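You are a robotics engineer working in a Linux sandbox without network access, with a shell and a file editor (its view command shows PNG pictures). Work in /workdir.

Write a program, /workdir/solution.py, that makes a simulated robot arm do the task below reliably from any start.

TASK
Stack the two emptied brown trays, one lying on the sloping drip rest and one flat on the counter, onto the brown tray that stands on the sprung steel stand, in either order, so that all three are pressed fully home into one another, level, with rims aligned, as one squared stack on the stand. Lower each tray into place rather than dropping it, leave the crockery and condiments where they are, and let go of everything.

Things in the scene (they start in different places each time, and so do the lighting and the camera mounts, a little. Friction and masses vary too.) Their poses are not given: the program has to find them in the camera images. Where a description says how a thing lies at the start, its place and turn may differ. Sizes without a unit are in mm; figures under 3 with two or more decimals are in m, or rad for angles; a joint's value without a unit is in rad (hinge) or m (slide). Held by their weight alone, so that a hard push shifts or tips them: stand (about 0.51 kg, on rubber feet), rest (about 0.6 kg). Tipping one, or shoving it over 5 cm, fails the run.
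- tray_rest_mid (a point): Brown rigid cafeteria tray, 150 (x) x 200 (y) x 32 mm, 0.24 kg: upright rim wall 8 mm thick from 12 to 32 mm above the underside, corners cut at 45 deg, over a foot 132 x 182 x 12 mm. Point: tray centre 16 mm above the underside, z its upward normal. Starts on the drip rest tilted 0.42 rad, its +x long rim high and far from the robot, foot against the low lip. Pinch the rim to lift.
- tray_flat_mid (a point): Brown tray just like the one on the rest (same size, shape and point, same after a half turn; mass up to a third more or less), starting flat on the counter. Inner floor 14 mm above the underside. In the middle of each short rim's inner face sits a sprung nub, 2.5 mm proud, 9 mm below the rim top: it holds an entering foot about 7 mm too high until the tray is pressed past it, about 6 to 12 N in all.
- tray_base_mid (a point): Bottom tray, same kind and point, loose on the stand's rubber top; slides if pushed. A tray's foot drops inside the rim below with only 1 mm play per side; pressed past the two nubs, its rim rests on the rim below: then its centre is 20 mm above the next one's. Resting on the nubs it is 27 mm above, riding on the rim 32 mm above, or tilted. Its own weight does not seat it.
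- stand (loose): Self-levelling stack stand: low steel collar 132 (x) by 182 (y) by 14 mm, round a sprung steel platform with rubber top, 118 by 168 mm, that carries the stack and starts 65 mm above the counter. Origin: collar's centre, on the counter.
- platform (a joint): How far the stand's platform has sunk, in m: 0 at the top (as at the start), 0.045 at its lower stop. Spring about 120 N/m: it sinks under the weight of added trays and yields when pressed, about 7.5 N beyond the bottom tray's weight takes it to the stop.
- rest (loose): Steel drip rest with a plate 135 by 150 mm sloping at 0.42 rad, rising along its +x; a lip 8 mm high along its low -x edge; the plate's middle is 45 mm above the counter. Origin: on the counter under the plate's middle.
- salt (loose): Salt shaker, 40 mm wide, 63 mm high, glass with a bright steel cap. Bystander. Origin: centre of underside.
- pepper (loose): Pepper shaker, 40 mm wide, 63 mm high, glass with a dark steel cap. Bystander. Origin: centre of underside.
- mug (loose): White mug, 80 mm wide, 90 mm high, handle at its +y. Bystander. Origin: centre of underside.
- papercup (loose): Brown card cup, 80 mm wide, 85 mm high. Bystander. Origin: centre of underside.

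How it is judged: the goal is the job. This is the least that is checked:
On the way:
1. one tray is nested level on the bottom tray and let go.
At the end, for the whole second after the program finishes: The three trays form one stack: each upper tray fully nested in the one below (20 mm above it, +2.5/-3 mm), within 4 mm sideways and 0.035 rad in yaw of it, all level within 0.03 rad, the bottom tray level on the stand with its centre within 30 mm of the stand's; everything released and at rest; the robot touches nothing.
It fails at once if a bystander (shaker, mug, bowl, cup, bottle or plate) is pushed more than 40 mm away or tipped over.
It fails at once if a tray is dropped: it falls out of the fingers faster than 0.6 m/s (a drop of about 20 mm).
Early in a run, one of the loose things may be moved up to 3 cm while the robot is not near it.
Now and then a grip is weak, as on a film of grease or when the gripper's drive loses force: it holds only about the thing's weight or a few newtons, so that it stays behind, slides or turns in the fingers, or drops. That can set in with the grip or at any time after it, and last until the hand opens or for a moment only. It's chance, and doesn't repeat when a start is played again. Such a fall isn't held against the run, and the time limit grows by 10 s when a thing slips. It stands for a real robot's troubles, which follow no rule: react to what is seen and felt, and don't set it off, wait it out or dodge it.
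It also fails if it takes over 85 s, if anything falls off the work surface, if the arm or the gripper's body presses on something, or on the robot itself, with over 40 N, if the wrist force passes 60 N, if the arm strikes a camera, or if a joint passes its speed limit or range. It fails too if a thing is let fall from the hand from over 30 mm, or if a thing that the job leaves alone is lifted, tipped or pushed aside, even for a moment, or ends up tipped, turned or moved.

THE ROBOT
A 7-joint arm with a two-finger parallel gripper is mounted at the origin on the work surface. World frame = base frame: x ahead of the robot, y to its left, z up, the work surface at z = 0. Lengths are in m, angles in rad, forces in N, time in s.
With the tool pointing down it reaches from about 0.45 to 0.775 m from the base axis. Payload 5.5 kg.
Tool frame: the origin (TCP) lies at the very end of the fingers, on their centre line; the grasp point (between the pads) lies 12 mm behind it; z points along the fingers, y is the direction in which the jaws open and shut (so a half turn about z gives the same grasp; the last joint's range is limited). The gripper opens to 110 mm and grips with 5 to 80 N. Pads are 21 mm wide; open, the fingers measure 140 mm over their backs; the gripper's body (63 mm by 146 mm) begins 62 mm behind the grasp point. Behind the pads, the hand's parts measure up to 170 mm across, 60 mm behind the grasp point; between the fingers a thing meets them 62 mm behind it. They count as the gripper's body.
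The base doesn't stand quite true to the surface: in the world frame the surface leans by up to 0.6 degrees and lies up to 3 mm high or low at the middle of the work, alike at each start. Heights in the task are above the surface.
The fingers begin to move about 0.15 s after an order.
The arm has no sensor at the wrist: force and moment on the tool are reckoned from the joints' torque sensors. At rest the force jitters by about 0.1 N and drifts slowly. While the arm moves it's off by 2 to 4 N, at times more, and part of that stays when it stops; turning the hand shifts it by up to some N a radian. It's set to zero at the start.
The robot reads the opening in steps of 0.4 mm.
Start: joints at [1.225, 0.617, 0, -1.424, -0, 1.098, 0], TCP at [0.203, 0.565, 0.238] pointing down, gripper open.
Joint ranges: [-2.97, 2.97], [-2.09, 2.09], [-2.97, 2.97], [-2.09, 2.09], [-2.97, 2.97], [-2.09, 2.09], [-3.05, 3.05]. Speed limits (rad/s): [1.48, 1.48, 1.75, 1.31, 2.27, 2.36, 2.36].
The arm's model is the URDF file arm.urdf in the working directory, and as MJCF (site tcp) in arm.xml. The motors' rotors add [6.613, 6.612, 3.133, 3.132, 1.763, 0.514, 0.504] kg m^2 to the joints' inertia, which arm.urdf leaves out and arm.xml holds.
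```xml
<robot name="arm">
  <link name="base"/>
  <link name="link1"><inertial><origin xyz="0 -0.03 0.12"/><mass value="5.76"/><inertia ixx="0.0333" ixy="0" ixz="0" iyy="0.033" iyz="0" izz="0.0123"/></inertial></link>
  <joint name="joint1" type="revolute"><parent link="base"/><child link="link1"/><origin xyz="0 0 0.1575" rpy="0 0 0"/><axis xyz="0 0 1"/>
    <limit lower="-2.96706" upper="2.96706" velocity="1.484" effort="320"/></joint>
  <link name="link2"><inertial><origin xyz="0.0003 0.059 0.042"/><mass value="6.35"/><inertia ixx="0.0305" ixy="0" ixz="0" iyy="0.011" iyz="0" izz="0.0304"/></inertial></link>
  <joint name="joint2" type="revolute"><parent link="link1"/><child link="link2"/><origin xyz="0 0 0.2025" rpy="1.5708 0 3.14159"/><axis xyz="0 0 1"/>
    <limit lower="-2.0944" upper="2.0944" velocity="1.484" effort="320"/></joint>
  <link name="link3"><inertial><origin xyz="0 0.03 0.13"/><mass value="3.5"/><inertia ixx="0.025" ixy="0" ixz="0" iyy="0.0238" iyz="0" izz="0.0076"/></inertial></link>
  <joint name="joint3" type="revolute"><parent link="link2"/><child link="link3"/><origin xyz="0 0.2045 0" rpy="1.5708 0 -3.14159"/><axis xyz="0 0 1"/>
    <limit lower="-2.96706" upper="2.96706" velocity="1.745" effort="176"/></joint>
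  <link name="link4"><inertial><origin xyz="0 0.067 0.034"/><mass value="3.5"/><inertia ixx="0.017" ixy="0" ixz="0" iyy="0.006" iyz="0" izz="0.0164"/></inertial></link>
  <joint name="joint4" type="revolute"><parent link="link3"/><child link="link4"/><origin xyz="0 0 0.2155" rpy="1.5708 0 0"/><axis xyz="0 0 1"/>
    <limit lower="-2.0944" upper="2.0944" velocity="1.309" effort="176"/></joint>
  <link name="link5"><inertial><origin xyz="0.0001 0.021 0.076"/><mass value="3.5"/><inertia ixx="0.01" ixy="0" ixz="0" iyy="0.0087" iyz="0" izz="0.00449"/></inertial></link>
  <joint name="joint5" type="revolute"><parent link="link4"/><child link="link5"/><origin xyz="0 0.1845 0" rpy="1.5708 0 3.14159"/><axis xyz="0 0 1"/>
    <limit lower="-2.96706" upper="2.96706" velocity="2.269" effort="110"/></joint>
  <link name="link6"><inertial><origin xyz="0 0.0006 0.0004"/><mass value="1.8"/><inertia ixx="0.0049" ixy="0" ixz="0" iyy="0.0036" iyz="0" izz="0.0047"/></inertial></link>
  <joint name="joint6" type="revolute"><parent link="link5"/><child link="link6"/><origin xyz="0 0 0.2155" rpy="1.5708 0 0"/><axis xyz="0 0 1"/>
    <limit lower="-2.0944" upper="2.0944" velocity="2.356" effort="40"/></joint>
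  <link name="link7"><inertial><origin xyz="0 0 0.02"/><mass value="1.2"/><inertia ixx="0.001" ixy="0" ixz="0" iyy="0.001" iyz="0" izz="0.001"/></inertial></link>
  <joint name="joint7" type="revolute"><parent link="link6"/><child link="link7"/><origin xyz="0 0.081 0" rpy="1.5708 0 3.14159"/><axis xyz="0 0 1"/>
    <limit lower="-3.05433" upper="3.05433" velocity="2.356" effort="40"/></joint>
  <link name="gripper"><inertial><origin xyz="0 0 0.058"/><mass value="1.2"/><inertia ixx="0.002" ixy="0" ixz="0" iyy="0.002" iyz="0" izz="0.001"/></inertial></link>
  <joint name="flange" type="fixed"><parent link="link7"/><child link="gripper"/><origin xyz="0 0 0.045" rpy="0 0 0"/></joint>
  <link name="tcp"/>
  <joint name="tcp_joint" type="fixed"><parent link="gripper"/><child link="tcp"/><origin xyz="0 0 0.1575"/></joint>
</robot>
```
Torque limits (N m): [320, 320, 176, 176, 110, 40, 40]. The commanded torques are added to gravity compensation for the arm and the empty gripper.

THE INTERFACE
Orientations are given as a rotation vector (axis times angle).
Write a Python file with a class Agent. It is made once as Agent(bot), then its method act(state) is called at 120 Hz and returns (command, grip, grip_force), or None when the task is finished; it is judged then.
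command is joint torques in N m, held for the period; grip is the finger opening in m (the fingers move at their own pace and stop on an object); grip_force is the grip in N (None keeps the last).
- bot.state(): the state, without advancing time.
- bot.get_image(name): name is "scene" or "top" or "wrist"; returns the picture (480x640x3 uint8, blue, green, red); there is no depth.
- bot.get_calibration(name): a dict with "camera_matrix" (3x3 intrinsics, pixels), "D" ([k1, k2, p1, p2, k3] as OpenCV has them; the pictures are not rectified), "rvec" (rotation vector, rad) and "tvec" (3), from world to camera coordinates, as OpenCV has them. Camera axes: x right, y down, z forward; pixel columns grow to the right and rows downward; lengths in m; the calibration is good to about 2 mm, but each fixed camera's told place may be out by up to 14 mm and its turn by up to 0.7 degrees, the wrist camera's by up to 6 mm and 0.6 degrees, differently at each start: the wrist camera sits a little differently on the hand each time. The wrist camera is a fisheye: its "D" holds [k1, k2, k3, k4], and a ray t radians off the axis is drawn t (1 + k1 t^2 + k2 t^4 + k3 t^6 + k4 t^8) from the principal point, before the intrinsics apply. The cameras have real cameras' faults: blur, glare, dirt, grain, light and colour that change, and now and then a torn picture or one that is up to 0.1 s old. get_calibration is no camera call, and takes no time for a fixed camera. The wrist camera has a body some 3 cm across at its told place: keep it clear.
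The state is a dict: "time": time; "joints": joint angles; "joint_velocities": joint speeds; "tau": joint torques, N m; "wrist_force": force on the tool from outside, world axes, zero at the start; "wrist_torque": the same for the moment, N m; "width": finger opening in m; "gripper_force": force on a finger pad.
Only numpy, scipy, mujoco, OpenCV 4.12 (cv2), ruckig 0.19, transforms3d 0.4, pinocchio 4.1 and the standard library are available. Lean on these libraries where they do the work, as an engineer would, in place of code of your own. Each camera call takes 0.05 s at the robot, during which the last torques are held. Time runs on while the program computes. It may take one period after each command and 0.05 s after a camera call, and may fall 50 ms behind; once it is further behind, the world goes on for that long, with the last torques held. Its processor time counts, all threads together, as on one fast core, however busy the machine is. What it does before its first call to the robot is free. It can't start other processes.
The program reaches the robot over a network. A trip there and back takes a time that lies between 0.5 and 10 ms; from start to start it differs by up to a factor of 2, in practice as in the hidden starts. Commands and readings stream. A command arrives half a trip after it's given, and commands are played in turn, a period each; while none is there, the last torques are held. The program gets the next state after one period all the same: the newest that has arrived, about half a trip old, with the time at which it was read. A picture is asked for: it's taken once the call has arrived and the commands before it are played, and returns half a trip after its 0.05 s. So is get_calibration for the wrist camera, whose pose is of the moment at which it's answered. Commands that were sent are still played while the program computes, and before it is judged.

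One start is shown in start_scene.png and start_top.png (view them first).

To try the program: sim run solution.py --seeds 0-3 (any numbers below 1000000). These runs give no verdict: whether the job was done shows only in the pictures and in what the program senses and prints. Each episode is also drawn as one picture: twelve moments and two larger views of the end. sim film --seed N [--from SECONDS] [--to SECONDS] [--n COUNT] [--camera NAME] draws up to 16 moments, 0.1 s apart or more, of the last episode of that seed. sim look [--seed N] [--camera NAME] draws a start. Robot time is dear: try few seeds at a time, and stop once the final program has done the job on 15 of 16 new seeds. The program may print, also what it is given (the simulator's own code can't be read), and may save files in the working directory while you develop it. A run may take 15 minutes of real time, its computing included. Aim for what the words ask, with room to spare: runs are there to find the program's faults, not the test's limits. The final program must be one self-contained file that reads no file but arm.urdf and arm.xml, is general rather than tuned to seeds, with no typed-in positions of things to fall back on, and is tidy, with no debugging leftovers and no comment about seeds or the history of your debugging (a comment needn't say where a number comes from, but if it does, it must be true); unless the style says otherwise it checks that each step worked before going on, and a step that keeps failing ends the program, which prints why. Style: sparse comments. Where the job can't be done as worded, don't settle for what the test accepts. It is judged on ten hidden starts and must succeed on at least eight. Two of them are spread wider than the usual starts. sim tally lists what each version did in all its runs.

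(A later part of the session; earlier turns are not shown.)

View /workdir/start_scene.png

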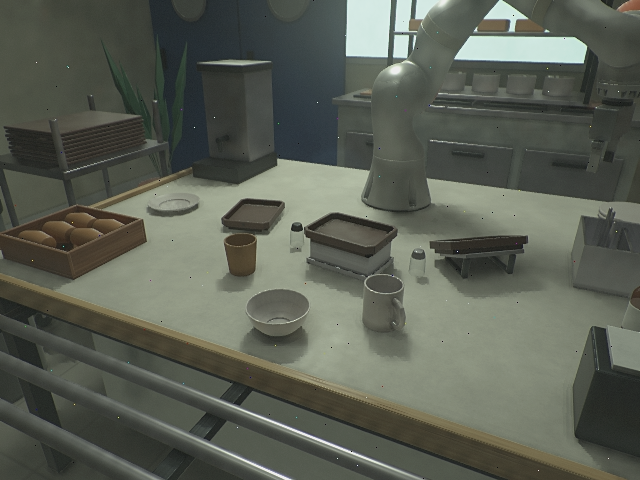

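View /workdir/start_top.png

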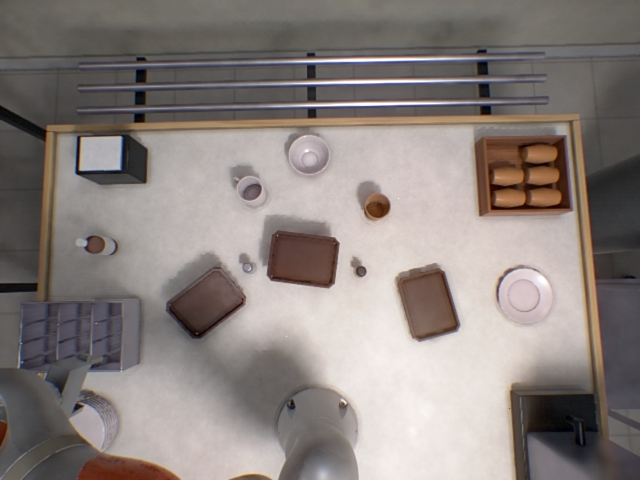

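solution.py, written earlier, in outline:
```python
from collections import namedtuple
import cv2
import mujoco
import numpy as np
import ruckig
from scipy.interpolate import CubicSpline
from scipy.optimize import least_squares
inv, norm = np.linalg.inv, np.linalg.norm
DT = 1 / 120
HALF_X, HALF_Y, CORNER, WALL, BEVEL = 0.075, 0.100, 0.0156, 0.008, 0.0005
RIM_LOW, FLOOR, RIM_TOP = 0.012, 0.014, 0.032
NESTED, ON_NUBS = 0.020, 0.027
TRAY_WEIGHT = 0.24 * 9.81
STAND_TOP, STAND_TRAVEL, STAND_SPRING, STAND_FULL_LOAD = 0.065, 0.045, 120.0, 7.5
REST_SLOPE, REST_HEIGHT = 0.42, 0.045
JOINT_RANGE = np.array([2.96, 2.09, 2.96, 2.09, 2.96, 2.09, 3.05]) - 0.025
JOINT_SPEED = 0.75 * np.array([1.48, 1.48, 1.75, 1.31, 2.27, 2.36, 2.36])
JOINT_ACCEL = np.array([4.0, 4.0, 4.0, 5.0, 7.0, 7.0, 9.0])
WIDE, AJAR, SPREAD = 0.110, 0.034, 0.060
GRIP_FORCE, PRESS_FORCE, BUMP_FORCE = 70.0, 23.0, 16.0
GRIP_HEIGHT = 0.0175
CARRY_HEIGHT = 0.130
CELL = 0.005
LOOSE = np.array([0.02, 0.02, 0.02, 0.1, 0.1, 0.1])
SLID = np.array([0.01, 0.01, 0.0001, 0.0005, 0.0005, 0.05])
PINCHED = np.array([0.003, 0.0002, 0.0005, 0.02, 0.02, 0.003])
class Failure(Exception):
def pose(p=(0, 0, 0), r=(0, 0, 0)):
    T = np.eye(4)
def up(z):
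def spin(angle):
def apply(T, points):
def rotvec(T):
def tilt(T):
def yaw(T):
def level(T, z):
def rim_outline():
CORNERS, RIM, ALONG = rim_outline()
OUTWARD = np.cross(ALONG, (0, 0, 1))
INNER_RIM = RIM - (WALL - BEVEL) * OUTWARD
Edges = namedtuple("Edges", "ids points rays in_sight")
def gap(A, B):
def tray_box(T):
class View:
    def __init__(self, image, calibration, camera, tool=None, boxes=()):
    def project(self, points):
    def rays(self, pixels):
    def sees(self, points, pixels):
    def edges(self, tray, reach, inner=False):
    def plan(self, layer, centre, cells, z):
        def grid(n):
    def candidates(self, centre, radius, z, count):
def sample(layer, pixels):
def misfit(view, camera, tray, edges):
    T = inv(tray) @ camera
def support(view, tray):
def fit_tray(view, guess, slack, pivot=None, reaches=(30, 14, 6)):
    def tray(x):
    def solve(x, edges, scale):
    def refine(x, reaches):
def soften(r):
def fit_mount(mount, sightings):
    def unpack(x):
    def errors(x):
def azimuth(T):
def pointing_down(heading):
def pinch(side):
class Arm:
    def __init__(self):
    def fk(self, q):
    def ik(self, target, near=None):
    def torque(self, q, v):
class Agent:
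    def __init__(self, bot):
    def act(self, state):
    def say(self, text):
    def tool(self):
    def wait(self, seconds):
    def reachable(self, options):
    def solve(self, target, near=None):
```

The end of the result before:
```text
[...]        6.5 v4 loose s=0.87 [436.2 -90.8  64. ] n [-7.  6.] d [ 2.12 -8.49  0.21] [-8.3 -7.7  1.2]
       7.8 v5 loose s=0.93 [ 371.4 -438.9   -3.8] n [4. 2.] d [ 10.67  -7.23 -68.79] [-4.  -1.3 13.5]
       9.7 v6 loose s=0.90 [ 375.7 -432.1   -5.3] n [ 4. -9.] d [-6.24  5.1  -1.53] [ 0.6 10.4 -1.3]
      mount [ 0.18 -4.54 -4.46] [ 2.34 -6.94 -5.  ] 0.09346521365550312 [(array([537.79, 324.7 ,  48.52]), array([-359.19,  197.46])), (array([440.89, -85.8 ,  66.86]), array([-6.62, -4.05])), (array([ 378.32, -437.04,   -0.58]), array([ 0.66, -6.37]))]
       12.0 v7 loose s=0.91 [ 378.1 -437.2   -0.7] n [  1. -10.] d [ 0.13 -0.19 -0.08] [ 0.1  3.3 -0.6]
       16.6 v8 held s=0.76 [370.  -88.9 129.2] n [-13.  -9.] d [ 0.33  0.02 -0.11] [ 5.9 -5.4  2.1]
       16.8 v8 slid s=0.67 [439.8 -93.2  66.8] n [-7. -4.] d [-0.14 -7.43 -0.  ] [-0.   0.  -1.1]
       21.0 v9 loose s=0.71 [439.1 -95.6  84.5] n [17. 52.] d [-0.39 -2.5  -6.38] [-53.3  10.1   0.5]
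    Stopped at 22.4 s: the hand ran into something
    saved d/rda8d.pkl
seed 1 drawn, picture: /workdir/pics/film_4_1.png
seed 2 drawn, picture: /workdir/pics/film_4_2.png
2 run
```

```bash
cd /workdir; cat > dev/show.py <<'E'
import sys,pickle; sys.path.insert(0,'/workdir')
from solution import *
out=[]
for a in sys.argv[1:]:
    f,ids=a.split(':'); R=pickle.load(open(f'd/r{f}.pkl','rb'))
    for i in map(int,ids.split(',')):
        im,cal,cam,tool,boxes,t=R['views'][i]; v=View(im,cal,cam,tool,boxes); im=(255*(im/255.)**.7).astype('u1')
        for n,g,sl,pv,T,s,nb in R['fits']:
            if n==i:
                v.boxes=boxes[:nb]; e=v.edges(T,2)
                for p in v.project(apply(T,RIM)): cv2.circle(im,tuple(np.clip(p,-9,999).round().astype(int)),0,(255,255,0),-1)
                if e is None: continue
                for p,rr in zip(v.project(apply(T,e.points)),misfit(v,cam,T,e)): cv2.circle(im,tuple(p.round().astype(int)),1,(0,255,0) if abs(rr)<.6 else (0,0,255),-1)
        cv2.putText(im,f'{f} v{i} {t:.1f}',(5,470),0,.7,(0,255,255),2); out.append(im)
while len(out)%3: out.append(out[0]*0)
cv2.imwrite('m.png',np.vstack([np.hstack(out[i:i+3]) for i in range(0,len(out),3)]))
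E
cat > dev/log.py <<'E'
import sys,pickle,numpy as np
np.set_printoptions(precision=2,suppress=True,linewidth=170)
L=np.array(pickle.load(open(f'd/r{sys.argv[1]}.pkl','rb'))['log']); a,b,n=map(float,sys.argv[2:5])
for r in L[(L[:,0]>=a)&(L[:,0]<=b)][::int(n)]: print('%.2f z%.1f e'%(r[0],r[3]),r[1:4]-r[4:7],'F',r[7:10].round(1),'M',r[10:13],'w',r[13:16].round(1))
E
python3 dev/show.py fe91:5,6,8,9,11,12 da8d:7,8,9; python3 dev/log.py fe91 12.8 22.3 12; echo; python3 dev/log.py fe91 26.5 27.6 8
```

View /workdir/m.png

```text
12.80 z39.0 e [-0.04 -0.03 -0.05] F [-4.8  1.   0.1] M [0.02 0.11 0.07] w [33.9  0.  34. ]
12.90 z31.1 e [ 0.   -0.01  0.02] F [-3.7  1.2 -0.1] M [-0.    0.08  0.01] w [33.9  0.  34. ]
13.00 z23.3 e [-0.01  0.02 -0.01] F [-5.  -0.6  0.5] M [0.02 0.21 0.21] w [33.9  0.  34. ]
13.10 z18.4 e [ 0.01  0.01 -0.01] F [-5.3  1.1 -1. ] M [0.02 0.17 0.08] w [33.9  0.  34. ]
13.20 z17.6 e [0.03 0.03 0.03] F [-5.5  0.1  0.8] M [0.03 0.2  0.16] w [33.9  0.  34. ]
13.30 z17.6 e [ 0.04 -0.01 -0.02] F [-5.2  0.4  0.8] M [0.03 0.19 0.12] w [33.9  0.   0. ]
13.40 z17.6 e [-0.01 -0.   -0.02] F [-5.1  0.   1.1] M [0.   0.21 0.14] w [27.2  0.   0. ]
13.50 z17.6 e [ 0.03 -0.01  0.01] F [-5.1  0.5  1.3] M [-0.    0.28  0.1 ] w [ 7.5 70.   0. ]
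13.60 z17.6 e [ 0.04 -0.02  0.  ] F [-4.7  0.5  1.2] M [0.05 0.18 0.12] w [ 7.5 70.   0. ]
13.70 z18.3 e [-0.04  0.01 -0.09] F [-4.8  0.9 -4.5] M [-0.19  0.11  0.07] w [ 7.5 70.   0. ]
13.80 z24.9 e [-0.15 -0.04 -0.14] F [-3.6 -0.3 -6. ] M [-0.27  0.03  0.12] w [ 7.5 70.   0. ]
13.90 z39.6 e [-0.05 -0.04 -0.1 ] F [-5.1  1.5 -6.4] M [-0.26  0.03  0.04] w [ 7.5 70.   0. ]
14.00 z61.8 e [ 0.02  0.01 -0.04] F [-5.1  1.3 -4.5] M [-0.21  0.09  0.07] w [ 7.5 70.   0. ]
14.10 z86.8 e [ 0.04 -0.02 -0.05] F [-5.4 -0.3 -4.2] M [-0.26  0.06  0.18] w [ 7.5 70.   0. ]
14.20 z111.4 e [-0.03  0.01 -0.05] F [-4.8  1.2 -2.1] M [-0.19  0.1   0.04] w [ 7.5 70.   0. ]
14.30 z131.3 e [-0.01 -0.02  0.  ] F [-4.7 -0.  -2.8] M [-0.24 -0.    0.14] w [ 7.5 70.   0. ]
14.40 z143.2 e [-0.08  0.01 -0.01] F [-5.3  1.1 -1.1] M [-0.18  0.11  0.09] w [ 7.5 70.   0. ]
14.50 z147.3 e [-0.09  0.    0.01] F [-5.4  1.  -2.9] M [-0.21  0.07  0.1 ] w [ 7.5 70.   0. ]
14.60 z147.5 e [-0.11 -0.04  0.03] F [-5.2  0.6 -4.1] M [-0.28  0.08  0.02] w [ 7.5 70.   0. ]
14.70 z147.5 e [-0.08 -0.08  0.05] F [-6.6 -2.4 -3.4] M [-0.4   0.22  0.15] w [ 7.5 70.   0. ]
14.80 z147.5 e [-0.   -0.    0.02] F [-6.1 -2.4 -2.8] M [-0.39  0.22  0.07] w [ 7.5 70.   0. ]
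14.90 z147.5 e [ 0.   -0.04  0.  ] F [-5.1 -2.6 -3.1] M [-0.41  0.12 -0.04] w [ 7.5 70.   0. ]
15.00 z147.5 e [0.06 0.04 0.01] F [-2.6 -2.9 -3.2] M [-0.32 -0.07  0.09] w [ 7.5 70.   0. ]
15.10 z147.5 e [ 0.02  0.01 -0.  ] F [-2.5 -3.  -1.8] M [-0.3  -0.02  0.06] w [ 7.5 70.   0. ]
15.20 z147.5 e [ 0.04 -0.03  0.  ] F [ 0.  -1.3 -4.1] M [-0.14 -0.27 -0.01] w [ 7.5 70.   0. ]
15.30 z147.5 e [ 0.03  0.06 -0.  ] F [ 1.5 -0.3 -3.5] M [-0.04 -0.31  0.08] w [ 7.5 70.   0. ]
15.40 z147.5 e [ 0.02  0.11 -0.03] F [ 2.   4.3 -3.1] M [ 0.24 -0.32  0.01] w [ 7.5 70.   0. ]
15.50 z147.5 e [0.04 0.04 0.02] F [ 3.6  3.8 -3.7] M [ 0.32 -0.35  0.22] w [ 7.5 70.   0. ]
15.60 z147.5 e [0.02 0.07 0.  ] F [ 1.9  4.5 -3. ] M [ 0.31 -0.28  0.12] w [ 7.5 70.   0. ]
15.70 z147.5 e [ 0.06 -0.01  0.03] F [ 1.   3.3 -2.7] M [ 0.18 -0.25  0.06] w [ 7.5 70.   0. ]
15.80 z147.5 e [ 0.   -0.02 -0.02] F [ 1.2  2.2 -3.2] M [ 0.1  -0.26  0.06] w [ 7.5 70.   0. ]
15.90 z147.5 e [-0.01  0.05  0.01] F [ 0.7  2.2 -3.5] M [ 0.12 -0.25  0.02] w [ 7.5 70.   0. ]
16.05 z147.5 e [0.04 0.02 0.03] F [ 0.2  1.8 -3.1] M [ 0.07 -0.21 -0.01] w [ 7.5 70.   0. ]
16.15 z147.5 e [-0.04 -0.   -0.03] F [ 0.6  1.3 -3.1] M [ 0.07 -0.23  0.03] w [ 7.5 70.   0. ]
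16.25 z147.4 e [-0.05 -0.02  0.02] F [-0.9  1.5 -2.3] M [ 0.06 -0.12  0.02] w [ 7.5 70.   0. ]
16.35 z145.8 e [-0.08 -0.03 -0.01] F [-1.   0.2 -2.9] M [ 0.04 -0.11  0.08] w [ 7.5 70.   0. ]
16.45 z141.7 e [-0.07 -0.02 -0.05] F [ 0.5  2.1 -2.8] M [ 0.09 -0.14  0.15] w [ 7.5 70.   0. ]
16.55 z135.9 e [ 0.03  0.01 -0.03] F [ 1.4  1.5 -2.8] M [ 0.02 -0.25  0.11] w [ 7.5 70.   0. ]
16.65 z130.2 e [ 0.06 -0.   -0.01] F [ 2.8  2.5 -3.5] M [ 0.11 -0.4   0.04] w [ 7.5 70.   0. ]
16.75 z126.4 e [0.04 0.02 0.01] F [ 3.   2.9 -3.9] M [ 0.13 -0.41  0.06] w [ 7.5 70.   0. ]
16.85 z125.0 e [ 0.02 -0.    0.04] F [ 2.3  3.9 -3.1] M [ 0.1  -0.35  0.05] w [ 7.5 70.   0. ]
16.95 z124.9 e [-0.04 -0.03  0.03] F [ 1.   2.7 -2.9] M [ 0.08 -0.24  0.06] w [ 7.5 70.   0. ]
17.05 z123.6 e [-0.01  0.04 -0.01] F [ 1.8  2.8 -1.4] M [-0.   -0.27  0.11] w [ 7.5 70.   0. ]
17.15 z120.7 e [-0.02  0.02 -0.03] F [ 1.4  3.5 -1.9] M [ 0.01 -0.24  0.07] w [ 7.5 70.   0. ]
17.25 z117.7 e [-0.   -0.03 -0.03] F [ 1.6  2.2 -2.3] M [-0.01 -0.27  0.1 ] w [ 7.5 70.   0. ]
17.35 z114.7 e [-0.    0.02  0.01] F [ 2.8  2.1 -3.7] M [ 0.1  -0.31  0.21] w [ 7.5 70.   0. ]
17.45 z111.8 e [-0.    0.01  0.02] F [ 1.7  2.9 -2.3] M [ 0.03 -0.26  0.1 ] w [ 7.5 70.   0. ]
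17.55 z109.4 e [0.03 0.04 0.08] F [ 1.2  2.6 -1.1] M [ 0.08 -0.08  0.08] w [ 7.5 70.   0. ]
17.65 z109.1 e [0.02 0.03 0.17] F [ 1.7  2.7 -0.4] M [ 0.1  -0.11  0.11] w [ 7.5 70.   0. ]
17.75 z109.0 e [-0.02  0.02  0.07] F [ 1.4  3.2 -0.5] M [ 0.12 -0.03  0.11] w [ 7.5 70.   0. ]
17.85 z108.6 e [ 0.1  -0.22 -0.  ] F [ 5.1  2.  -0. ] M [-0.28 -0.59  0.24] w [ 7.5 70.   0. ]
17.95 z108.2 e [0.01 0.05 0.04] F [-1.3  1.4 -1.4] M [ 0.15  0.26 -0.04] w [ 7.5 70.   0. ]
18.05 z107.7 e [-0.26  0.06 -0.09] F [ 4.9  2.5 -1.6] M [ 0.01 -0.64  0.3 ] w [ 7.5 70.   0. ]
18.15 z107.3 e [ 0.11 -0.17  0.01] F [ 0.9 -0.2 -0.8] M [-0.06  0.16  0.15] w [ 7.5 70.   0. ]
18.25 z107.0 e [-0.18  0.15 -0.03] F [ 2.2  1.8 -0.8] M [ 0.07 -0.16  0.09] w [ 7.5 70.   0. ]
18.35 z107.0 e [0.02 0.04 0.04] F [ 1.4  1.2 -0.7] M [ 0.01 -0.06  0.08] w [ 7.5 70.   0. ]
18.45 z107.0 e [-0.    0.04  0.03] F [ 1.   1.3 -0.6] M [ 0.02 -0.06  0.05] w [ 7.5 70.  34. ]
18.55 z106.9 e [0.01 0.02 0.01] F [1.2 1.  0.5] M [-0.05 -0.03  0.12] w [ 9.1  0.  34. ]
18.65 z107.0 e [0.07 0.02 0.12] F [1.7 1.3 0.3] M [-0.01 -0.06  0.13] w [29.6  0.  34. ]
18.75 z107.0 e [ 0.04 -0.01  0.06] F [1.9 1.1 0.2] M [ 0.01 -0.07  0.14] w [33.5  0.  34. ]
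18.85 z107.0 e [0.03 0.02 0.05] F [2.  1.  0.3] M [-0.01 -0.06  0.15] w [33.9  0.  34. ]
18.95 z107.6 e [ 0.01 -0.05 -0.06] F [ 2.3  0.4 -2.1] M [ 0.02 -0.08  0.18] w [33.9  0.  34. ]
19.05 z115.1 e [ 0.04 -0.03  0.01] F [ 2.   2.1 -3.7] M [ 0.14 -0.09  0.13] w [33.9  0.  34. ]
19.15 z129.9 e [0.05 0.04 0.08] F [ 1.   2.4 -0.4] M [ 0.09 -0.05  0.04] w [33.9  0.  34. ]
19.25 z142.7 e [0.04 0.02 0.  ] F [2.3 2.9 1.4] M [ 0.15 -0.09  0.13] w [33.9  0.  34. ]
19.35 z146.7 e [-0.04 -0.01 -0.11] F [ 2.8  2.6 -0.3] M [ 0.13 -0.1   0.21] w [33.9  0.  34. ]
19.45 z147.3 e [-0.03  0.03 -0.09] F [ 3.4  2.5 -2.7] M [ 0.18 -0.14  0.17] w [33.9  0.  60. ]
19.55 z155.4 e [ 0.04 -0.01  0.03] F [ 5.4  3.7 -3.1] M [ 0.11 -0.22  0.22] w [33.9  0.  60. ]
19.65 z176.6 e [0.02 0.05 0.07] F [ 3.2  3.1 -1.4] M [ 0.05 -0.14  0.12] w [54.  0. 60.]
19.75 z205.8 e [0.07 0.01 0.1 ] F [1.2 1.4 0.3] M [ 0.08 -0.03  0.13] w [59.1  0.  60. ]
19.85 z230.2 e [ 0.04  0.02 -0.01] F [0.9 0.5 1.6] M [0.1  0.03 0.25] w [59.9  0.  60. ]
19.95 z241.9 e [-0.01 -0.02 -0.1 ] F [0.1 1.4 2.5] M [0.05 0.06 0.13] w [59.9  0.  60. ]
20.05 z243.3 e [-0.05  0.01 -0.12] F [ 1.9  2.3 -1.4] M [ 0.16 -0.08  0.11] w [59.9  0.  60. ]
20.15 z243.5 e [-0.09 -0.04  0.05] F [ 1.9  2.6 -1.2] M [ 0.17 -0.07  0.14] w [59.9  0.  60. ]
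20.31 z243.5 e [-0.11  0.01  0.03] F [ 1.9  2.6 -1.4] M [ 0.19 -0.06  0.13] w [59.9  0.  60. ]
20.41 z241.1 e [-0.   -0.07  0.15] F [2.1 1.2 4.2] M [-0.02 -0.07  0.11] w [59.9  0.  60. ]
20.51 z223.3 e [-0.03 -0.04  0.04] F [2.3 1.2 5.4] M [-0.08 -0.06  0.12] w [59.9  0.  60. ]
20.61 z188.0 e [-0.13 -0.   -0.1 ] F [2.6 1.7 0.7] M [ 0.05 -0.07  0.18] w [59.9  0.  60. ]
20.71 z149.5 e [-0.08 -0.04 -0.04] F [ 0.4  3.5 -2.5] M [0.02 0.   0.01] w [59.9  0.  60. ]
20.81 z125.4 e [ 0.05 -0.03  0.11] F [ 1.8  2.9 -4.3] M [ 0.1  -0.04  0.14] w [59.9  0.  60. ]
20.91 z119.1 e [ 0.11 -0.    0.15] F [ 1.5  2.8 -1.2] M [ 0.08 -0.03  0.11] w [59.9  0.  60. ]
21.01 z118.7 e [ 0.07  0.05 -0.01] F [2.2 2.4 1.1] M [ 0.04 -0.05  0.14] w [59.9  0.  60. ]
21.11 z115.3 e [ 0.06  0.01 -0.08] F [1.5 1.9 1.2] M [ 0.02 -0.05  0.09] w [59.9  0.  60. ]
21.21 z108.5 e [-0.    0.   -0.14] F [2.  1.5 0.2] M [ 0.03 -0.06  0.15] w [59.9  0.  60. ]
21.31 z101.6 e [ 0.04  0.01 -0.06] F [2.1 2.5 1.2] M [-0.04 -0.06  0.16] w [59.9  0.  60. ]
21.41 z94.7 e [ 0.09  0.04 -0.02] F [4.5 3.1 3.5] M [ 0.05 -0.21  0.19] w [59.9  0.8 60. ]
21.51 z94.0 e [0.52 0.24 1.57] F [-0.4  1.9 21.5] M [ 0.2  -0.73  0.07] w [59.9 12.6 60. ]
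21.61 z94.0 e [0.62 0.29 1.6 ] F [-2.6  0.  25.3] M [-0.23  0.16  0.16] w [59.9 12.3 60. ]
21.71 z94.0 e [0.62 0.27 1.58] F [-2.3  0.2 23.5] M [-0.25  0.06  0.12] w [59.9 11.4 60. ]
21.81 z94.5 e [0.34 0.17 0.54] F [ 2.5  2.8 -0.9] M [ 0.01 -0.07  0.18] w [59.9  0.  60. ]
21.91 z99.8 e [ 0.08  0.04 -0.11] F [ 1.3  2.4 -1.6] M [ 0.16 -0.04  0.08] w [59.9  0.  60. ]
22.01 z107.8 e [ 0.09  0.01 -0.13] F [ 2.6  2.6 -0.5] M [ 0.11 -0.07  0.18] w [59.9  0.  60. ]
22.11 z115.1 e [ 0.07  0.06 -0.09] F [1.4 2.1 0.6] M [ 0.09 -0.06  0.08] w [59.9  0.  60. ]
22.21 z118.5 e [ 0.07  0.05 -0.12] F [1.5 1.9 0.1] M [ 0.12 -0.05  0.13] w [59.9  0.  60. ]

26.50 z53.6 e [-0.04 -0.14  0.04] F [-6.6  6.4 -1.2] M [0.04 0.75 0.75] w [33.9  0.  34. ]
26.57 z52.8 e [-0.11 -0.1  -0.05] F [-6.7  7.  -0.2] M [0.08 0.72 0.76] w [33.9  0.  34. ]
26.63 z50.3 e [-0.08 -0.06 -0.04] F [-7.5  7.4  0.2] M [0.12 0.71 0.85] w [33.9  0.  34. ]
26.70 z46.0 e [-0.05 -0.04 -0.05] F [-7.4  7.9 -0.3] M [0.14 0.7  0.87] w [33.9  0.  34. ]
26.77 z41.1 e [-0.03  0.01 -0.04] F [-6.1  7.  -0.2] M [0.16 0.67 0.75] w [33.9  0.  34. ]
26.83 z36.3 e [-0.03 -0.02  0.02] F [-6.7  7.8 -0.8] M [0.1  0.71 0.82] w [33.9  0.  34. ]
26.90 z31.4 e [-0.03 -0.01 -0.01] F [-7.3  7.2 -0.8] M [0.1  0.73 0.84] w [33.9  0.  34. ]
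26.97 z26.7 e [ 0.   -0.02  0.01] F [-6.8  6.5 -2.6] M [0.01 0.75 0.79] w [33.9  0.  34. ]
27.03 z26.6 e [ 0.95 -0.66  1.6 ] F [-5.8  7.5  3.2] M [0.07 0.56 0.82] w [33.9  0.  34. ]
27.10 z26.3 e [ 0.13 -0.04  0.16] F [-4.9  6.2 -4.8] M [0.06 0.76 0.69] w [33.9  0.  34. ]
27.17 z31.5 e [-0.34  0.22 -0.64] F [-6.6  6.9 -4.8] M [0.02 0.8  0.87] w [33.9  0.  34. ]
27.23 z42.0 e [-0.3   0.15 -0.44] F [-6.2  7.5 -2.5] M [-0.04  0.77  0.79] w [33.9  0.  34. ]
27.30 z52.1 e [-0.14  0.08 -0.23] F [-7.4  7.2 -0.1] M [-0.02  0.78  0.77] w [33.9  0.  34. ]
27.37 z57.3 e [-0.06  0.04 -0.21] F [-7.7  7.8 -0.1] M [-0.    0.79  0.83] w [33.9  0.  34. ]
27.43 z57.9 e [-0.03  0.07 -0.26] F [-6.5  8.1 -3. ] M [-0.04  0.78  0.82] w [33.9  0.  34. ]
27.50 z58.1 e [-0.02  0.07 -0.09] F [-6.5  7.5 -3.3] M [-0.09  0.8   0.81] w [33.9  0.  34. ]
27.57 z58.2 e [-0.03  0.06  0.  ] F [-6.7  7.7 -2.9] M [-0.07  0.78  0.83] w [33.9  0.  34. ]
```

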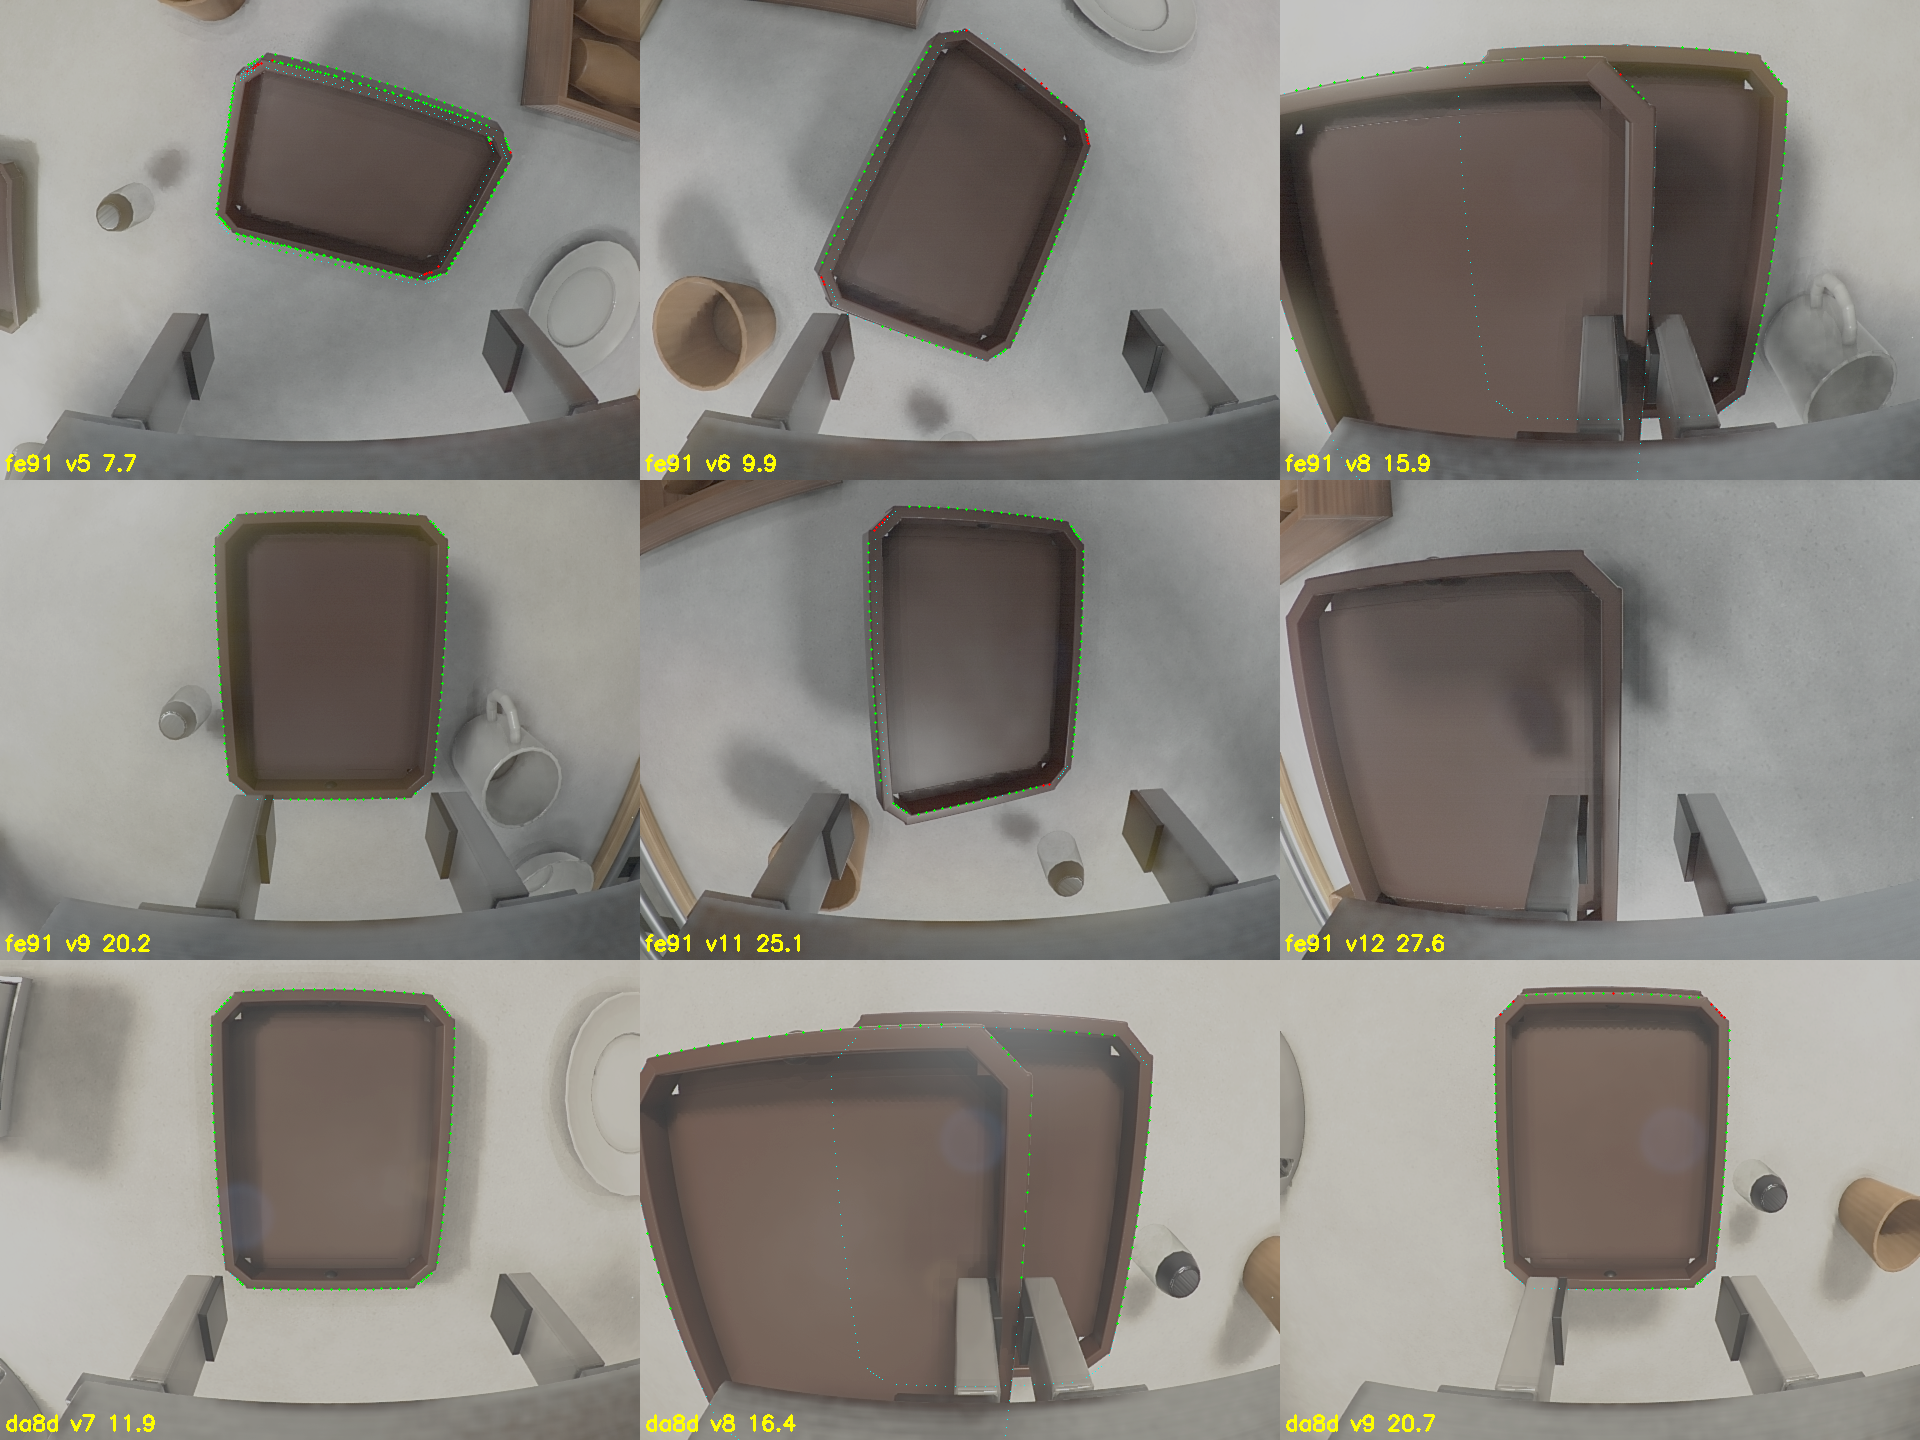

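```bash
cd /workdir; sim film --seed 1 --from 16.8 --to 22.4 --n 9 --camera scene;  python3 dev/log.py da8d 17.3 19.4 12;python3 dev/log.py da8d 21.6 22.5 4; python3 dev/log.py fe91 21.35 21.55 1
```

```text
picture: /workdir/pics/part_0_1.png
17.30 z126.3 e [ 0.06 -0.02  0.03] F [ 1.7 -0.2 -3.9] M [-0.01 -0.39  0.02] w [ 7.9 49.6  0. ]
17.40 z124.7 e [0.02 0.01 0.02] F [ 0.9 -0.4 -4.1] M [-0.02 -0.4   0.03] w [ 7.9 49.6  0. ]
17.50 z124.6 e [-0.04 -0.02  0.  ] F [ 0.  -0.6 -4.2] M [-0.01 -0.3   0.05] w [ 7.9 49.6  0. ]
17.60 z123.5 e [-0.02 -0.   -0.02] F [ 0.2 -0.9 -2.1] M [-0.   -0.15  0.06] w [ 7.9 49.6  0. ]
17.70 z120.6 e [-0.01  0.   -0.02] F [ 0.5 -0.4 -2.7] M [ 0.01 -0.14  0.03] w [ 7.9 49.6  0. ]
17.80 z117.7 e [-0.   -0.01 -0.  ] F [-1.  -0.3 -2. ] M [-0.   -0.19  0.05] w [ 7.9 49.6  0. ]
17.90 z114.7 e [-0.01  0.02  0.04] F [-0.   0.4 -2. ] M [ 0.   -0.09 -0.03] w [ 7.9 49.6  0. ]
18.00 z111.8 e [ 0.   -0.    0.09] F [1.2 0.1 0.4] M [ 0.04  0.05 -0.02] w [ 7.9 49.6  0. ]
18.10 z109.3 e [-0.04  0.01  0.06] F [ 0.   0.2 -0.4] M [ 0.03  0.06 -0.01] w [ 7.9 49.6  0. ]
18.20 z108.7 e [-0.03  0.01  0.04] F [0.6 0.5 0.8] M [ 0.04  0.15 -0.06] w [ 7.9 49.6  0. ]
18.30 z108.6 e [-0.06 -0.    0.  ] F [-0.1  0.8  1. ] M [ 0.02  0.25 -0.07] w [ 7.9 49.6  0. ]
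18.40 z108.4 e [ 0.06 -0.05  0.02] F [ 1.7 -0.1  0.6] M [-0.06 -0.09  0.03] w [ 7.9 49.6  0. ]
18.50 z108.0 e [ 0.17 -0.03  0.04] F [-1.8 -0.8 -0.5] M [-0.14  0.24 -0.09] w [ 7.9 49.6  0. ]
18.60 z107.5 e [ 0.01  0.04 -0.01] F [ 2.   1.5 -0.9] M [ 0.11 -0.19  0.08] w [ 7.9 49.6  0. ]
18.70 z107.1 e [ 0.11 -0.1   0.04] F [-0.9 -1.7  0.4] M [-0.05  0.2  -0.02] w [ 7.9 49.6  0. ]
18.80 z106.7 e [-0.11  0.03 -0.05] F [ 0.5  1.  -0.4] M [-0.09 -0.06 -0.03] w [ 7.9 49.6  0. ]
18.90 z106.7 e [ 0.04 -0.02  0.02] F [ 0.5  1.  -0.2] M [-0.04 -0.01 -0.06] w [ 7.9 49.6  0. ]
19.00 z106.6 e [ 0.01 -0.   -0.01] F [ 0.5  0.9 -0.3] M [-0.1  -0.04 -0.05] w [ 7.9 49.6 34. ]
19.10 z106.7 e [ 0.03 -0.02  0.01] F [-0.3  1.1  0.3] M [-0.04  0.02 -0.08] w [ 8.3  0.  34. ]
19.20 z106.6 e [-0.07 -0.02  0.  ] F [ 0.1  1.1 -0.2] M [-0.06  0.   -0.09] w [28.8  0.  34. ]
19.30 z106.6 e [-0.07  0.02 -0.02] F [0.4 1.3 0.1] M [-0.05 -0.01 -0.1 ] w [33.5  0.  34. ]
19.40 z106.6 e [-0.04  0.01 -0.02] F [ 0.4  1.  -0.1] M [-0.04  0.02 -0.07] w [33.9  0.  34. ]
21.60 z124.5 e [ 0.09 -0.04  0.05] F [ 0.2 -0.4  0.9] M [0.01 0.08 0.03] w [59.9  0.  60. ]
21.63 z124.3 e [ 0.07 -0.02 -0.02] F [ 0.5 -1.2  1.7] M [0.04 0.12 0.07] w [59.9  0.  60. ]
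21.67 z123.8 e [ 0.08  0.01 -0.05] F [0.5 0.1 2.4] M [ 0.02  0.13 -0.01] w [59.9  0.  60. ]
21.70 z122.8 e [ 0.04 -0.01 -0.1 ] F [ 0.3 -0.4  2.3] M [ 0.01  0.1  -0.  ] w [59.9  0.  60. ]
21.73 z121.2 e [ 0.03  0.03 -0.12] F [-0.6  0.   2.1] M [0.01 0.06 0.  ] w [59.9  0.  60. ]
21.77 z119.3 e [ 0.04  0.02 -0.12] F [ 0.3 -0.3  0.7] M [0.01 0.04 0.02] w [59.9  0.  60. ]
21.80 z117.0 e [ 0.02  0.   -0.13] F [0.7 0.  0.5] M [-0.01  0.09 -0.02] w [59.9  0.  60. ]
21.83 z114.7 e [ 0.02  0.02 -0.12] F [ 0.4 -1.2 -0.5] M [0.06 0.01 0.1 ] w [59.9  0.  60. ]
21.87 z112.4 e [ 0.03  0.02 -0.11] F [ 0.6 -1.1  0.4] M [0.06 0.1  0.07] w [59.9  0.  60. ]
21.90 z110.1 e [ 0.05  0.03 -0.08] F [ 0.3 -0.5  1.1] M [0.04 0.1  0.03] w [59.9  0.  60. ]
21.93 z107.7 e [ 0.03 -0.   -0.08] F [ 0.4 -1.3  0.6] M [0.05 0.07 0.09] w [59.9  0.  60. ]
21.97 z105.4 e [ 0.06  0.04 -0.06] F [-0.3 -0.7  0.9] M [0.02 0.08 0.05] w [59.9  0.  60. ]
22.00 z103.1 e [ 0.03 -0.02 -0.07] F [ 0.9 -1.2  0.1] M [0.03 0.07 0.07] w [59.9  0.  60. ]
22.03 z100.8 e [ 0.02  0.01 -0.08] F [-0.9 -0.2  0.2] M [0.02 0.   0.05] w [59.9  0.  60. ]
22.07 z98.6 e [0.02 0.02 0.1 ] F [-4.2  0.9 63. ] M [ 0.11  3.12 -0.03] w [59.9 33.8 60. ]
22.10 z98.4 e [ 0.08 -0.01  1.2 ] F [-3.1  1.1 33. ] M [ 0.12  1.62 -0.06] w [59.9 17.4 60. ]
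22.13 z98.8 e [ 0.02 -0.01  1.67] F [ 0.6  0.8 20.6] M [-0.04  0.79 -0.07] w [59.9  8.9 60. ]
22.17 z98.6 e [ 0.07 -0.01  1.5 ] F [-3.6  1.5 38.2] M [-0.01  1.83 -0.08] w [59.9 18.8 60. ]
22.20 z98.6 e [0.07 0.   1.45] F [-3.6  2.  39.5] M [-0.01  1.82 -0.12] w [59.9 19.2 60. ]
22.23 z98.6 e [ 0.05 -0.    1.45] F [-2.9  2.3 37.7] M [ 0.05  1.7  -0.13] w [59.9 18.2 60. ]
22.27 z98.6 e [0.06 0.   1.46] F [-3.   2.  37.9] M [ 0.    1.73 -0.12] w [59.9 18.3 60. ]
22.30 z98.6 e [ 0.07 -0.    1.46] F [-3.   2.1 37.1] M [ 0.02  1.71 -0.11] w [59.9 18.  60. ]
22.33 z98.7 e [ 0.07 -0.01  1.39] F [-1.8  1.4 27.3] M [-0.    1.32 -0.09] w [59.9 13.3 60. ]
22.37 z98.9 e [ 0.02 -0.01  1.17] F [-0.9  0.8 14.3] M [ 0.05  0.8  -0.04] w [59.9  6.  60. ]
21.35 z98.7 e [ 0.03  0.03 -0.08] F [1.4 1.7 0.2] M [ 0.03 -0.04  0.09] w [59.9  0.  60. ]
21.36 z98.1 e [ 0.04  0.   -0.09] F [1.  1.5 0.6] M [-0.02 -0.03  0.06] w [59.9  0.  60. ]
21.37 z97.5 e [ 0.02  0.01 -0.1 ] F [1.6 2.5 1. ] M [-0.03 -0.02  0.09] w [59.9  0.  60. ]
21.38 z97.0 e [ 0.03 -0.   -0.07] F [1.8 2.1 0.7] M [-0.01 -0.03  0.14] w [59.9  0.  60. ]
21.38 z96.4 e [ 0.04  0.03 -0.07] F [1.7 2.3 1.4] M [-0.07 -0.03  0.14] w [59.9  0.  60. ]
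21.39 z95.8 e [ 0.03  0.02 -0.1 ] F [1.6 3.  1.2] M [-0.02 -0.05  0.11] w [59.9  0.  60. ]
21.40 z95.2 e [ 0.02  0.01 -0.08] F [1.2 1.5 3.8] M [ 0.01 -0.15  0.14] w [59.9  2.1 60. ]
21.41 z94.7 e [ 0.09  0.04 -0.02] F [4.5 3.1 3.5] M [ 0.05 -0.21  0.19] w [59.9  0.8 60. ]
21.42 z94.1 e [ 0.09  0.04 -0.02] F [2.  2.9 2.4] M [ 0.03 -0.1   0.12] w [59.9  0.8 60. ]
21.43 z93.7 e [0.15 0.06 0.18] F [-18.   -8.2 100. ] M [-1.29  0.39 -0.04] w [59.9 61.5 60. ]
21.43 z93.7 e [0.32 0.16 0.66] F [-20.2  -9.   81.2] M [-1.53  2.01  0.1 ] w [59.9 38.5 60. ]
21.44 z93.7 e [0.51 0.23 1.05] F [-11.2  -4.7  76.6] M [-1.17  1.08  0.09] w [59.9 40.1 60. ]
21.45 z93.9 e [0.58 0.26 1.43] F [-3.9 -0.  23.9] M [-0.42  0.26  0.01] w [59.9 13.6 60. ]
21.46 z94.1 e [0.62 0.26 1.7 ] F [ 0.   2.7 -0.9] M [-0.04  0.06  0.06] w [59.9  0.  60. ]
21.47 z94.4 e [0.64 0.29 1.93] F [2.5 3.5 3.7] M [ 0.05 -0.1   0.03] w [59.9  0.  60. ]
21.48 z94.5 e [0.63 0.29 2.03] F [1.  2.7 7.8] M [-0.   -0.02  0.03] w [59.9  0.  60. ]
21.48 z94.4 e [0.56 0.3  1.96] F [2.5 3.7 5.3] M [ 0.07 -0.14  0.03] w [59.9  0.  60. ]
21.49 z94.3 e [0.51 0.22 1.82] F [0.6 3.1 1.9] M [ 0.02 -0.04  0.05] w [59.9  0.3 60. ]
21.50 z94.1 e [0.48 0.22 1.68] F [2.7 3.8 2.5] M [ 0.14 -0.3   0.06] w [59.9  0.7 60. ]
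21.51 z94.0 e [0.52 0.24 1.57] F [-0.4  1.9 21.5] M [ 0.2  -0.73  0.07] w [59.9 12.6 60. ]
21.52 z93.9 e [0.56 0.26 1.52] F [-4.3 -0.9 35.8] M [-0.44 -0.14  0.01] w [59.9 18.3 60. ]
21.52 z93.9 e [0.62 0.28 1.53] F [-6.8 -2.2 40.7] M [-0.68  0.46  0.05] w [59.9 20.2 60. ]
21.53 z93.9 e [0.65 0.28 1.55] F [-7.3 -1.7 37.8] M [-0.62  0.72  0.1 ] w [59.9 19.4 60. ]
21.54 z93.9 e [0.65 0.26 1.59] F [-4.4 -0.1 23.9] M [-0.37  0.55  0.09] w [59.9 11.6 60. ]
21.55 z94.0 e [0.64 0.29 1.64] F [-1.8  1.2 19. ] M [-0.19  0.33  0.15] w [59.9  8.3 60. ]
```

View /workdir/pics/part_0_1.png

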